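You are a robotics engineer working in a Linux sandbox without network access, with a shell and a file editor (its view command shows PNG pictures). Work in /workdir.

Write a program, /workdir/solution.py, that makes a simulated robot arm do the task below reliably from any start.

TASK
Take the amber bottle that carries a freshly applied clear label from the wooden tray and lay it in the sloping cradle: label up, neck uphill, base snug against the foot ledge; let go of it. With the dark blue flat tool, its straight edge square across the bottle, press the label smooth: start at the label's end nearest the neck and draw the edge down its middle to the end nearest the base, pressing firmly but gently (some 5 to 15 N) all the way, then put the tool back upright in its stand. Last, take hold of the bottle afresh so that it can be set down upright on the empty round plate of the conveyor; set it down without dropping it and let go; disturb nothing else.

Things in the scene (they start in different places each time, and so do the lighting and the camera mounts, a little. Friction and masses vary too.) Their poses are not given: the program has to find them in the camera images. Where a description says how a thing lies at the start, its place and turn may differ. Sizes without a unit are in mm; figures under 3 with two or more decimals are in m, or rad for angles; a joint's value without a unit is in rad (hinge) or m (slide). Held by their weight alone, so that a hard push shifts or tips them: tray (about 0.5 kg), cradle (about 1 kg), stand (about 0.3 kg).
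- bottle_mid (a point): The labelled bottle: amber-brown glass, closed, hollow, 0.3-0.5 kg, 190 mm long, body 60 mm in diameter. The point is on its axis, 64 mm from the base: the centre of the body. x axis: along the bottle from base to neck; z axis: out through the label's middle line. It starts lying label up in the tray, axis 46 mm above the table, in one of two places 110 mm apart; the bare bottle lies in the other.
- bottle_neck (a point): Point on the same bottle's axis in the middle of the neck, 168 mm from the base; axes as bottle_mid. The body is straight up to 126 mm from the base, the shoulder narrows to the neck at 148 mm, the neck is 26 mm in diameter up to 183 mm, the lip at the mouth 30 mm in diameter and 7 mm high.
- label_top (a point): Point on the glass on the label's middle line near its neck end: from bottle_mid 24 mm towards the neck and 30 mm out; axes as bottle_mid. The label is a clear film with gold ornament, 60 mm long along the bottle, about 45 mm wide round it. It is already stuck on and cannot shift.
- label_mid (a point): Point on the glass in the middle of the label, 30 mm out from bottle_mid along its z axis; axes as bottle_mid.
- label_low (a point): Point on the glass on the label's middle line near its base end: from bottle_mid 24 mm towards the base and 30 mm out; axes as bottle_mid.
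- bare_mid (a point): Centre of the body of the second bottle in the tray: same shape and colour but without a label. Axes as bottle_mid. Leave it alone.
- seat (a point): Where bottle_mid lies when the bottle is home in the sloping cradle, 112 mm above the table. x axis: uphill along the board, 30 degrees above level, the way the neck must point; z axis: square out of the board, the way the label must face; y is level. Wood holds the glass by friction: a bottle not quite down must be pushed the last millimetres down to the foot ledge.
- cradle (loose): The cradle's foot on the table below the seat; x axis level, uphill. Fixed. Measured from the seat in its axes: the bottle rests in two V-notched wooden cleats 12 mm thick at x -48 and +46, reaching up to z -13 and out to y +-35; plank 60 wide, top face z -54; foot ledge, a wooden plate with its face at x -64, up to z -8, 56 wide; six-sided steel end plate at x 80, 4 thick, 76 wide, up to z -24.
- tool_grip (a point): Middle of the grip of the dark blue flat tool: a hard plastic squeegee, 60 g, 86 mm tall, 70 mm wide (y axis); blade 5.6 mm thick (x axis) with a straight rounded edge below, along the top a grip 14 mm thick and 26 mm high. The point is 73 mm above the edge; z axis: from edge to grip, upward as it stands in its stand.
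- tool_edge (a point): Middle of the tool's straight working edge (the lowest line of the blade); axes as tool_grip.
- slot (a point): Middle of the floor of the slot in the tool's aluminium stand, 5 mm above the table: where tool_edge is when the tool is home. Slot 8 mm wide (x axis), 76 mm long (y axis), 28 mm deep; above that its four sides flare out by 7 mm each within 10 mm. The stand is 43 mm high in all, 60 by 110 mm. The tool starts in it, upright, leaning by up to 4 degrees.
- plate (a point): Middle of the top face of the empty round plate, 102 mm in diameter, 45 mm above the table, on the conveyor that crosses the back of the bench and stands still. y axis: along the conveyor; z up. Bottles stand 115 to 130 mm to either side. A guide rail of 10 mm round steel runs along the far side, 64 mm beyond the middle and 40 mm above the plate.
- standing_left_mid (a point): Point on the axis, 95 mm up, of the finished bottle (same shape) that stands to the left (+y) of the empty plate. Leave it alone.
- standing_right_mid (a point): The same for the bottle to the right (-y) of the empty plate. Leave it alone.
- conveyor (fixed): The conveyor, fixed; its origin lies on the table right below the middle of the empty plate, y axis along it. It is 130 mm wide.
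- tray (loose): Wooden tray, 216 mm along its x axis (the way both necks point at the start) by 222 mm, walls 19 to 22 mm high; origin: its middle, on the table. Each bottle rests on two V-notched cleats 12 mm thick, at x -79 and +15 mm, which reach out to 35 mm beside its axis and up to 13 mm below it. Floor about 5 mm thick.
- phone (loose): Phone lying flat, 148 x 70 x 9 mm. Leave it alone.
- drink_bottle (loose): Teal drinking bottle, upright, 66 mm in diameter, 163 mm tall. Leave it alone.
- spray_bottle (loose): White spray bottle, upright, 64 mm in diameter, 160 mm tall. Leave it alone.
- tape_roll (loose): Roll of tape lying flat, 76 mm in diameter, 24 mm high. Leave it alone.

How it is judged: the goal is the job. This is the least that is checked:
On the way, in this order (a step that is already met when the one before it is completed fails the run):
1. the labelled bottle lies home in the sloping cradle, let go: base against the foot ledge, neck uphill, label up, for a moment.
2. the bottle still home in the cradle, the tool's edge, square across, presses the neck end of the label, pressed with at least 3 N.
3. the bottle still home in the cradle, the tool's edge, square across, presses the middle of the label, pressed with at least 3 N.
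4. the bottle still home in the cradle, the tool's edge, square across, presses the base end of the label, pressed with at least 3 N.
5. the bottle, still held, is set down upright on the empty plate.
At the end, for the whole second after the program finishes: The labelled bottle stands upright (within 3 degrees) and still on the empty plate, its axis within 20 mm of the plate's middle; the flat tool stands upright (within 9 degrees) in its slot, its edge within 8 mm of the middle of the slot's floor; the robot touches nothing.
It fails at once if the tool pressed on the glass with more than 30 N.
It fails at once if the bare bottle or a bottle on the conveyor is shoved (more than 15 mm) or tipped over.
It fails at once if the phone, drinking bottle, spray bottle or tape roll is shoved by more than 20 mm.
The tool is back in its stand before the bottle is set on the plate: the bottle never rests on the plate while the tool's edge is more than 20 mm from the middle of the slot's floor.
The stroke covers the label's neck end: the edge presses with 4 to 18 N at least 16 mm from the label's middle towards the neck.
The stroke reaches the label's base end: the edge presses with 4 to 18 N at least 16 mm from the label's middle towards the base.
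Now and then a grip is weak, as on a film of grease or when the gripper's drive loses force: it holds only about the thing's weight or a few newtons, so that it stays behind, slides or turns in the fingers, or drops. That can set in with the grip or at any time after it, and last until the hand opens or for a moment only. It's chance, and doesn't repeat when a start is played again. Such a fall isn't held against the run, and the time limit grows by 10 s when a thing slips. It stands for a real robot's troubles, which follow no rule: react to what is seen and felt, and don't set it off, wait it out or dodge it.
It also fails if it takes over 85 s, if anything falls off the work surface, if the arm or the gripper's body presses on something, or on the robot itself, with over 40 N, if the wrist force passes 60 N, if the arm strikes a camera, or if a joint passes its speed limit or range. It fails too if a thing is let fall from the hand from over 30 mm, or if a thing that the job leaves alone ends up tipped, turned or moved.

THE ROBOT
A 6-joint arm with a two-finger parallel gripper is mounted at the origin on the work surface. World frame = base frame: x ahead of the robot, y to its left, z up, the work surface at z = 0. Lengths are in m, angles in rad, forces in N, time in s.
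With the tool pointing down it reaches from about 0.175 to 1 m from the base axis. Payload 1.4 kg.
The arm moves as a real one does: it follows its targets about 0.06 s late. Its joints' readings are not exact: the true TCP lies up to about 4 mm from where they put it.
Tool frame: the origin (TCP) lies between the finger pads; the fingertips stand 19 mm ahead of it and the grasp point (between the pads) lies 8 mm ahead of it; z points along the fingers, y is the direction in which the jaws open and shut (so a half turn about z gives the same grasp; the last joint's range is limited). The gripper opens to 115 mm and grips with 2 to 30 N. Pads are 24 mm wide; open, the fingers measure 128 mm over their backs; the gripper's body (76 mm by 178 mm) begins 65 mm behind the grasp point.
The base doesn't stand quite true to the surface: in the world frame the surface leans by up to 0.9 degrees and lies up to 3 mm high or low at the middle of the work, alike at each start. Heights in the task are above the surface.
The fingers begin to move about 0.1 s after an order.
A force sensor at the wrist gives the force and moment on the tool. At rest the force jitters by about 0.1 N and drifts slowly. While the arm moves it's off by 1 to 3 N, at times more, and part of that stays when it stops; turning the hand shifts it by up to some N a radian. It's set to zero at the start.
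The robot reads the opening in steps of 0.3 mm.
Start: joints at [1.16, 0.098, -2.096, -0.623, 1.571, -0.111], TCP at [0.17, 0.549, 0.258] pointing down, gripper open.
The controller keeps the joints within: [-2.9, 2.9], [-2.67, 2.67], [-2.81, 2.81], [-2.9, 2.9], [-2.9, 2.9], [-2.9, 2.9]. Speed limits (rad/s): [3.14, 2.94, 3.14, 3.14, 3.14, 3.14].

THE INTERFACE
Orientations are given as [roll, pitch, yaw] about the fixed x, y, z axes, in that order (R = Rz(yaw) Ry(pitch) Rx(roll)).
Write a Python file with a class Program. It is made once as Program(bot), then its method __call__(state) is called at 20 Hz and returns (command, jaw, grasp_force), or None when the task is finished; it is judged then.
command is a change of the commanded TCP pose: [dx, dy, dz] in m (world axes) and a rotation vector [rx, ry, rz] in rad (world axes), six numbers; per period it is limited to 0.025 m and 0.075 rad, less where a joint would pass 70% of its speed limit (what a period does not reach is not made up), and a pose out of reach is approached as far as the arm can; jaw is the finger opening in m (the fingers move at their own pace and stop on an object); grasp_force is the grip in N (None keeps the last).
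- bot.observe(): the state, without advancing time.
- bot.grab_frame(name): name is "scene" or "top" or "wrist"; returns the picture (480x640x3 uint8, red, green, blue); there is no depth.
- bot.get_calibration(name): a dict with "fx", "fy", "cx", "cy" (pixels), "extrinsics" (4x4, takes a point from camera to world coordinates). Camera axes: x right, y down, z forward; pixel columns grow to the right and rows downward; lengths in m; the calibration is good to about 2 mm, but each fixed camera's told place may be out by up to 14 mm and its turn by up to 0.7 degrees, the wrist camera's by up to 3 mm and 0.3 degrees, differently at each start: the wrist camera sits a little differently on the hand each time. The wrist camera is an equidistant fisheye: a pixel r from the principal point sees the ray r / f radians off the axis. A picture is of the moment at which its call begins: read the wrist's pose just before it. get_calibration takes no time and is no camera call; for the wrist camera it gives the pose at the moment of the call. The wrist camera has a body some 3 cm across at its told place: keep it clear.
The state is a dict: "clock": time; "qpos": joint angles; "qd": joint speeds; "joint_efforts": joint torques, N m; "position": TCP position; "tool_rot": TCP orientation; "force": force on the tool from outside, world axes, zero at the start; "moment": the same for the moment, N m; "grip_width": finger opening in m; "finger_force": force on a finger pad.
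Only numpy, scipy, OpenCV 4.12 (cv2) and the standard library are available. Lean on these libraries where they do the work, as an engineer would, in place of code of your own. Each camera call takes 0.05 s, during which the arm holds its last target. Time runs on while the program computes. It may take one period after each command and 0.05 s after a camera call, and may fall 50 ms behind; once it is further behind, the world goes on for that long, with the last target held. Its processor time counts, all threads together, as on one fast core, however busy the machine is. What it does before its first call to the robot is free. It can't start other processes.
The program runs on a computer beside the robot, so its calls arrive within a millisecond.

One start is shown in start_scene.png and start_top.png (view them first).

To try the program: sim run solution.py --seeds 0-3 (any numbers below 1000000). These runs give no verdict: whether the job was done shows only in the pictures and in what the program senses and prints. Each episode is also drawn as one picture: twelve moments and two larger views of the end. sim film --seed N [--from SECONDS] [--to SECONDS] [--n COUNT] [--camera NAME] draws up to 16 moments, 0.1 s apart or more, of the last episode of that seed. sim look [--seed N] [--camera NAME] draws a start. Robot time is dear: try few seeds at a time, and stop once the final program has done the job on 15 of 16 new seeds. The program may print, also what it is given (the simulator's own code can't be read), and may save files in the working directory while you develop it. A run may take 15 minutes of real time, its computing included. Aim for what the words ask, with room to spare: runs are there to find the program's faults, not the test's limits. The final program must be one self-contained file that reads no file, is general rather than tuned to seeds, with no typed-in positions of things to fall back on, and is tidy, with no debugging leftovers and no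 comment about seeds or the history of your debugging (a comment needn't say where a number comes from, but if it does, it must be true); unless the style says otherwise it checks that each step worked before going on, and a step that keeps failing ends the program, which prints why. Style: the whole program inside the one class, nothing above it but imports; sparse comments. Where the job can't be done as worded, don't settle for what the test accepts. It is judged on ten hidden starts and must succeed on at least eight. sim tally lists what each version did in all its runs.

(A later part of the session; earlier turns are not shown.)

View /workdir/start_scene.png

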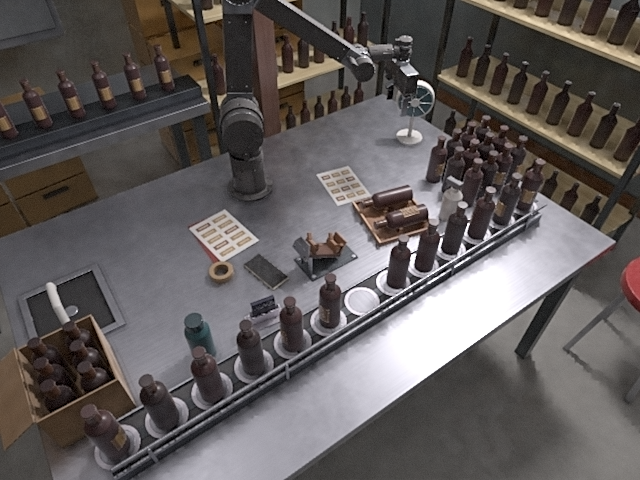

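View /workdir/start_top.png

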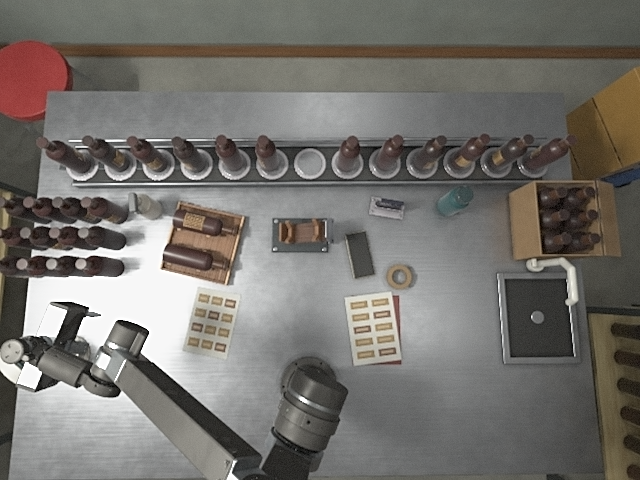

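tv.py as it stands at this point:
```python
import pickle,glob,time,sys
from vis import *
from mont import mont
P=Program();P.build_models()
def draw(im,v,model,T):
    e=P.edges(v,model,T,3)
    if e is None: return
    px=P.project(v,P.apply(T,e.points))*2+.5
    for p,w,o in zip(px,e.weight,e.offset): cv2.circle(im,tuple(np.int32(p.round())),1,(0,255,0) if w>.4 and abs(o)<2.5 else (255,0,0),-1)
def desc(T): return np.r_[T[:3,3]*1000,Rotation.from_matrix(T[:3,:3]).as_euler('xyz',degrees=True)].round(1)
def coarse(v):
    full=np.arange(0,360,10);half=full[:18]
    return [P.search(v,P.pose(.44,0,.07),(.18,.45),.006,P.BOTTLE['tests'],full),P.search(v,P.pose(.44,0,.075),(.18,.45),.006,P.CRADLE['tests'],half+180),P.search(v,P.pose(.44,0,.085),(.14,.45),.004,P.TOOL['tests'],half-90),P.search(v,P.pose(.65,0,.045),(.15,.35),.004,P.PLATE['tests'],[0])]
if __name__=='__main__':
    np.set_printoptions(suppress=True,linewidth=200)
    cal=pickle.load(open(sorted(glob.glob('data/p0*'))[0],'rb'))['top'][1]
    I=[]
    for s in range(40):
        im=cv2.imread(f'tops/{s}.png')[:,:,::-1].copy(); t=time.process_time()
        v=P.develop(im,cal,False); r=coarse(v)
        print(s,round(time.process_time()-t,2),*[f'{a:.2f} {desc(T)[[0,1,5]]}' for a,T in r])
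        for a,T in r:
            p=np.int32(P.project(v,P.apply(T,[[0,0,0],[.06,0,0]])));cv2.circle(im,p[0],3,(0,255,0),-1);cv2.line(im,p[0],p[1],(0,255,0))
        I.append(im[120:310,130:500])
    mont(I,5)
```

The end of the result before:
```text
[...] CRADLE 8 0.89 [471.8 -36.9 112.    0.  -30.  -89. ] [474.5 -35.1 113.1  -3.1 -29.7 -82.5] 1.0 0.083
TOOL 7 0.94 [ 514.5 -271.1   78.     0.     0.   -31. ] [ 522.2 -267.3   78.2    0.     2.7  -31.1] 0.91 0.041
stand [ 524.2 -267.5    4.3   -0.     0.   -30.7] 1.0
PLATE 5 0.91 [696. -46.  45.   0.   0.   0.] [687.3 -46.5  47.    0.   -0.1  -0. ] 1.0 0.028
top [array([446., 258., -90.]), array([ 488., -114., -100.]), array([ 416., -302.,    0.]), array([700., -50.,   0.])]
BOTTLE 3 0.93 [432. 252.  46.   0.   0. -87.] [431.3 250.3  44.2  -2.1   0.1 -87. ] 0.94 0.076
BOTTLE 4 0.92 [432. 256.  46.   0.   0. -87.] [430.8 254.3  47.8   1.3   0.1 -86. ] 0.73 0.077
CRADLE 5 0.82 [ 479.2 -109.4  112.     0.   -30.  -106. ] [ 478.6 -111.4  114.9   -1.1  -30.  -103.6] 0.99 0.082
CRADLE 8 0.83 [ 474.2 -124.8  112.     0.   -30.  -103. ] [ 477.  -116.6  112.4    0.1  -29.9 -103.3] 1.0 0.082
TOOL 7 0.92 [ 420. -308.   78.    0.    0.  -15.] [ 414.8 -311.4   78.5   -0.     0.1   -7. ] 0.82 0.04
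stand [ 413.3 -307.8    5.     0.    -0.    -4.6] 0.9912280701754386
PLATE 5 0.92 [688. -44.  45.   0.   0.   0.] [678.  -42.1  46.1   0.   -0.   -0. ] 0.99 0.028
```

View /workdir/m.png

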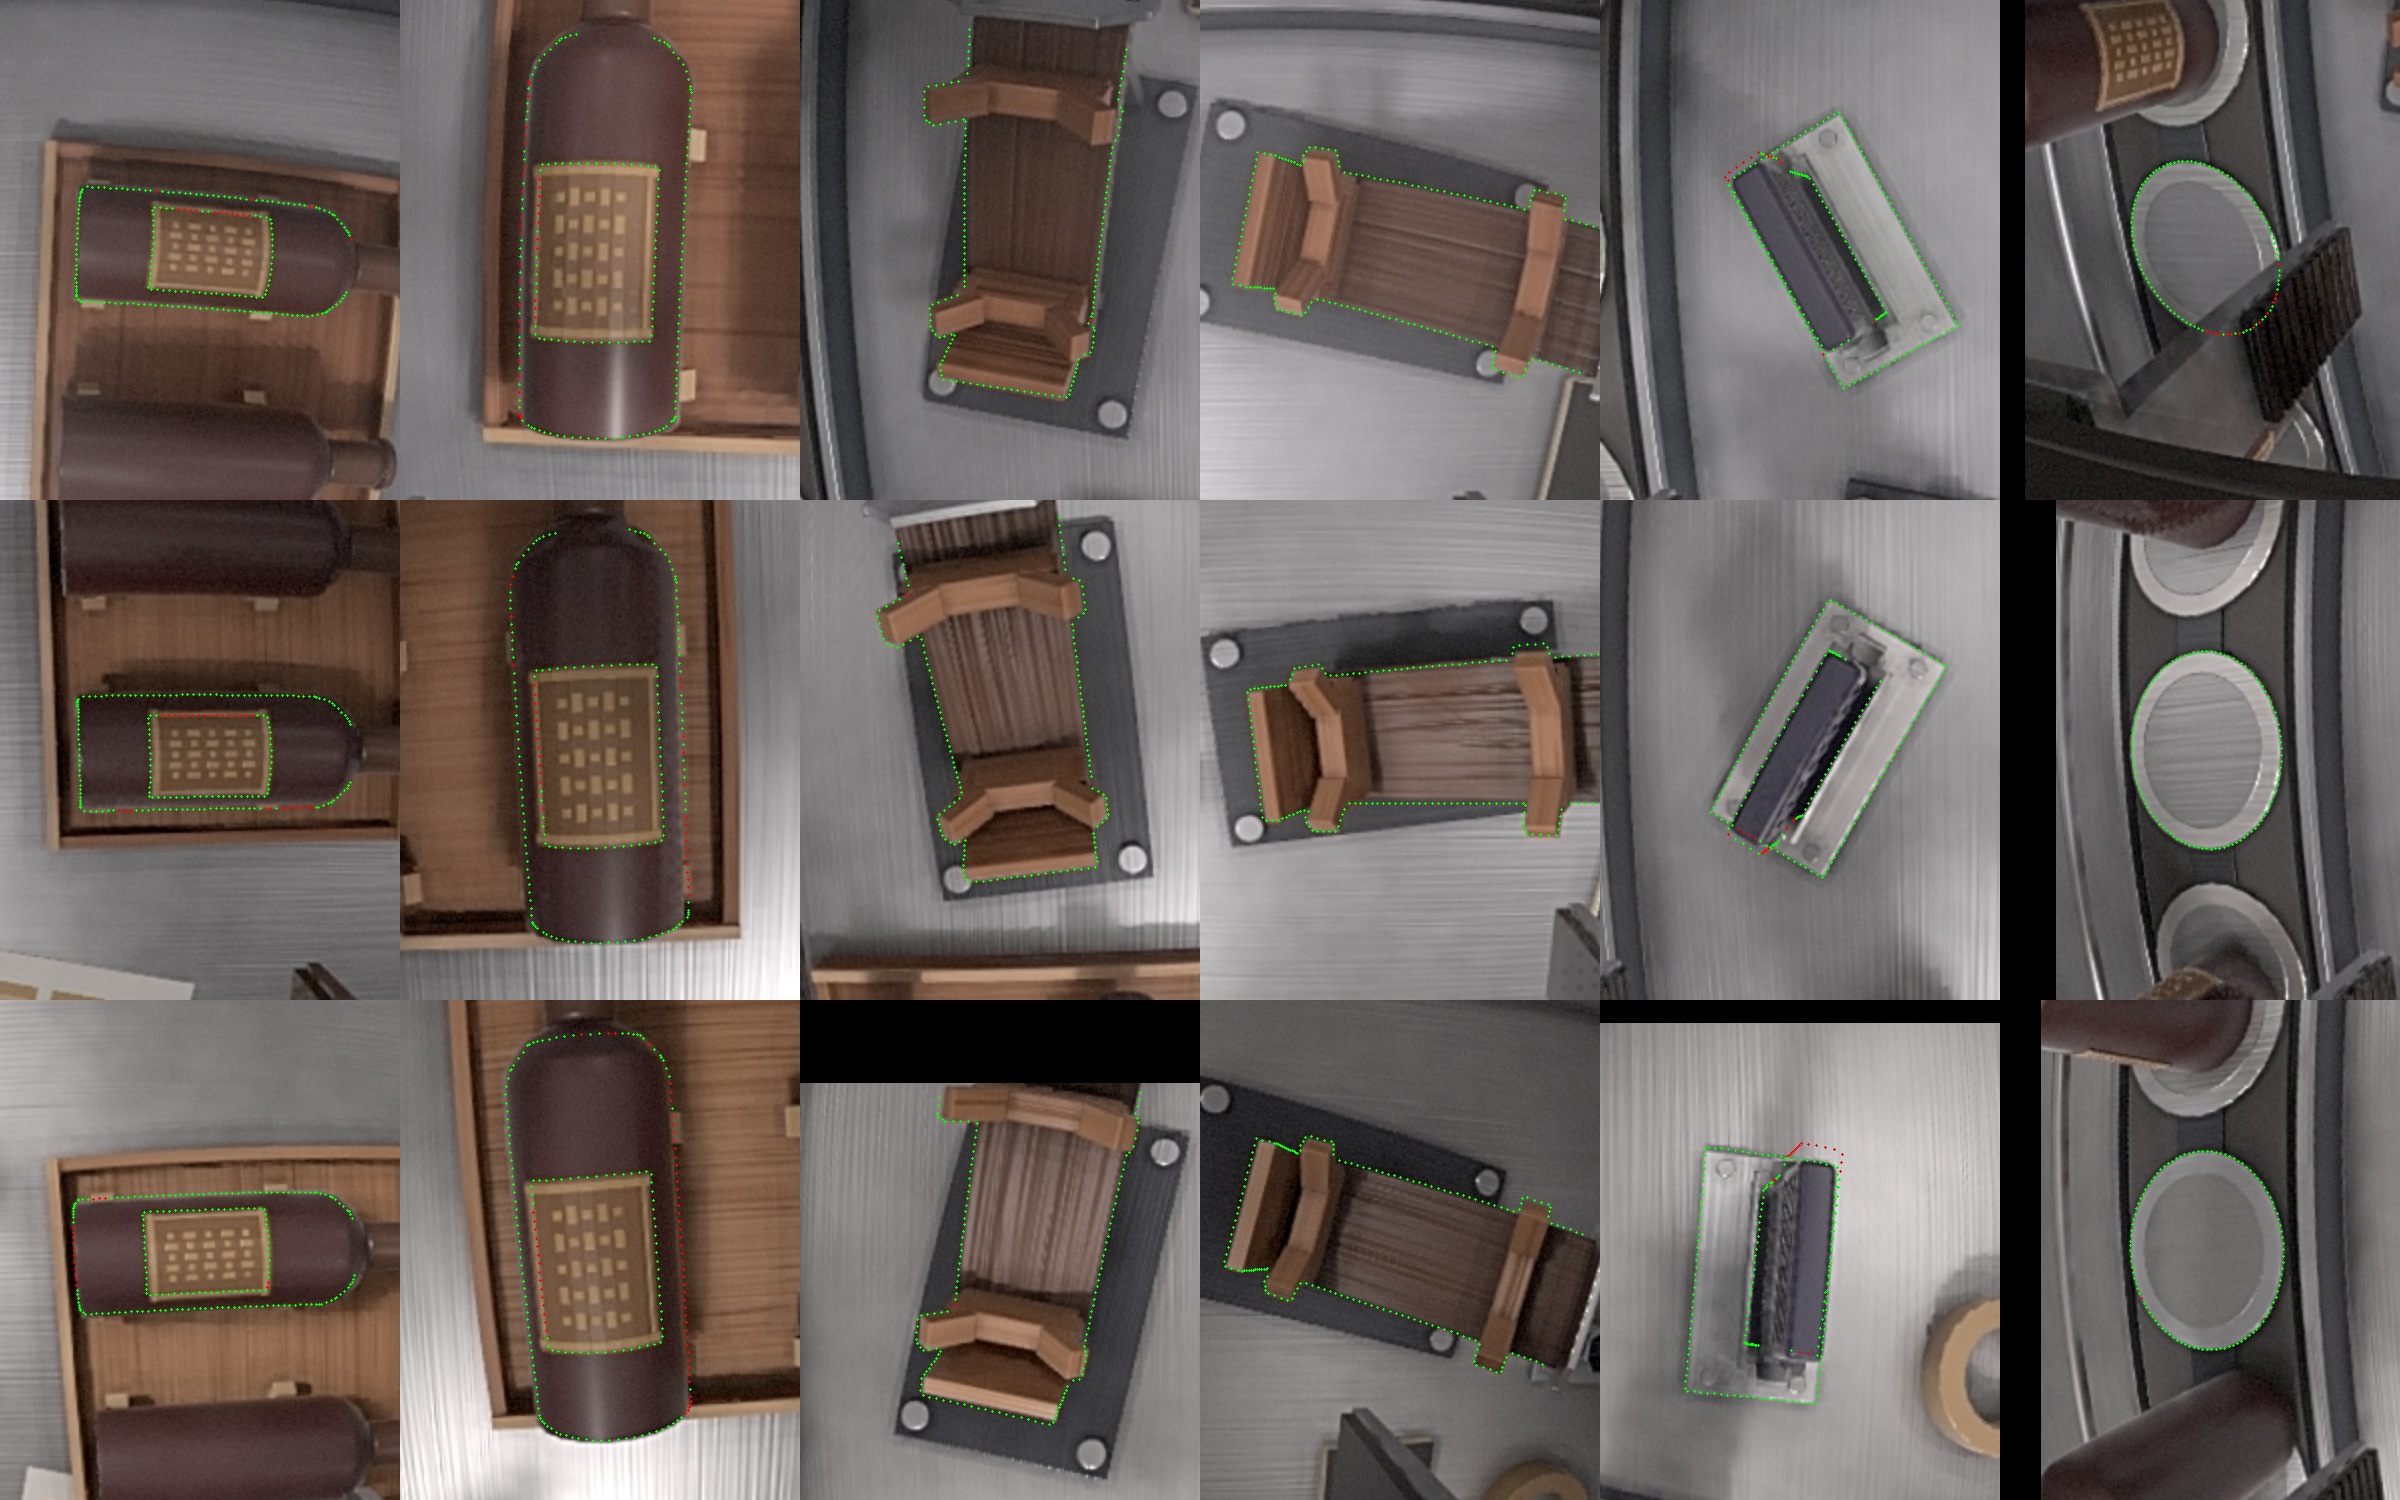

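```bash
cd /workdir; cat > tf.py <<'E'
from tv import *
I=[]
for f in sorted(glob.glob('data/p1*')):
    log,sh=pickle.load(open(f,'rb'))
    for i in (4,7):
        n,st,c,im=sh[i]; v=P.develop(im,c,True); H=P.pose(*st['position'],*st['tool_rot'])
        if i==4: print((np.linalg.inv(H)@c['extrinsics']).round(4))
        big=cv2.resize(im,None,fx=4,fy=4,interpolation=cv2.INTER_CUBIC); big=(255*(big/255.)**.7).astype(np.uint8); w=st['grip_width']/2
        for s in (-1,1):
            for x in (-.012,.012):
                for z in (.019,.008,0,-.019):
                    p=P.project(v,P.apply(H,[x,s*w,z]))*4+1.5; cv2.circle(big,np.int32(p),3,(0,255,0),-1)
        I+=[big[1080:1600,320:760],big[1080:1600,1640:2080]]
mont(I,4)
E
python3 tf.py
```

View /workdir/m.png

```text
[[-3.000e-04 -9.698e-01 -2.438e-01  6.390e-02]
 [ 1.000e+00 -3.000e-04 -2.000e-04  1.070e-02]
 [ 1.000e-04 -2.438e-01  9.698e-01 -1.310e-01]
 [ 0.000e+00  0.000e+00  0.000e+00  1.000e+00]]
[[-3.000e-04 -9.698e-01 -2.439e-01  6.390e-02]
 [ 1.000e+00 -3.000e-04 -2.000e-04  1.070e-02]
 [ 2.000e-04 -2.439e-01  9.698e-01 -1.310e-01]
 [ 0.000e+00  0.000e+00  0.000e+00  1.000e+00]]
[[-4.000e-04 -9.698e-01 -2.439e-01  6.400e-02]
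 [ 1.000e+00 -3.000e-04 -2.000e-04  1.070e-02]
 [ 2.000e-04 -2.439e-01  9.698e-01 -1.310e-01]
 [ 0.000e+00  0.000e+00  0.000e+00  1.000e+00]]
```

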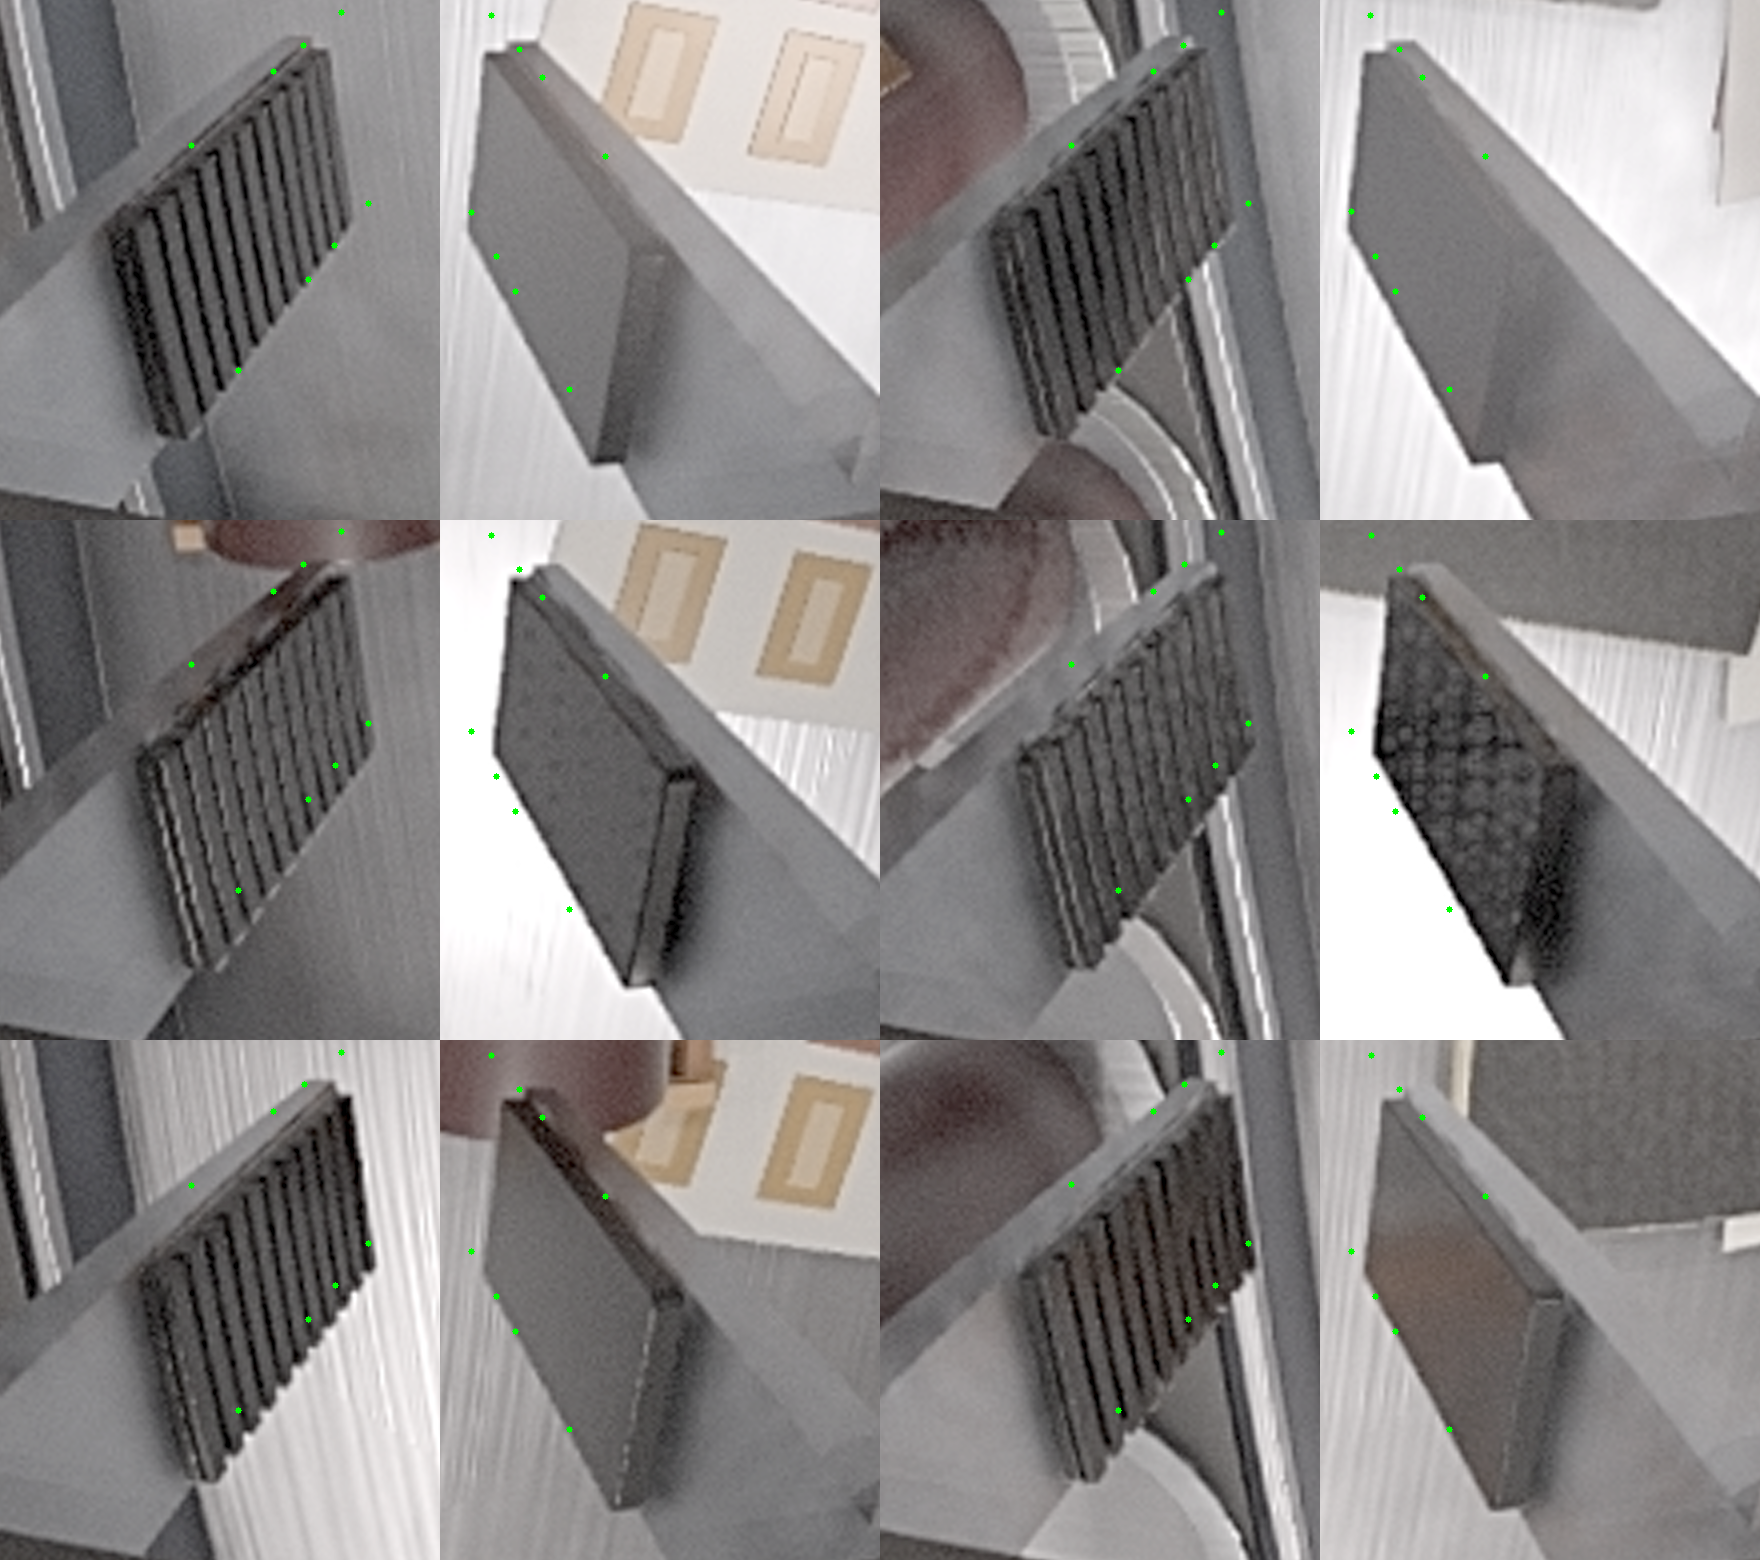

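```bash
cd /workdir; cat > tc.py <<'E'
from tv import *
cal=pickle.load(open(sorted(glob.glob('data/p0*'))[0],'rb'))['top'][1]
I=[]
for s in range(40):
    im=cv2.imread(f'tops/{s}.png')[:,:,::-1].copy()
    v=P.develop(im,cal,False); r=coarse(v)
    big=cv2.resize(im,None,fx=1.5,fy=1.5,interpolation=cv2.INTER_CUBIC)
    for T,pts,z in ((r[0][1],[(-18,-89),(58,-89),(58,89),(-18,89)],.15),(r[0][1],[(-65,-20),(-18,-20),(-18,20),(-65,20)],.16),(r[2][1],[(-89,-38),(89,-38),(89,38),(-89,38)],.15)):
        w=P.apply(T,np.c_[np.array(pts)/1000,[0]*4]); w[:,2]=z
        cv2.polylines(big,[np.int32(P.project(v,w)*1.5)],True,(0,255,0))
    c=big[190:440,150:750].copy(); cv2.putText(c,str(s),(5,240),0,.6,(255,255,0),2); I.append(c)
mont(I[:20],3);mont(I[20:],3,'m2.png')
E
python3 tc.py
```

View /workdir/m.png

View /workdir/m2.png

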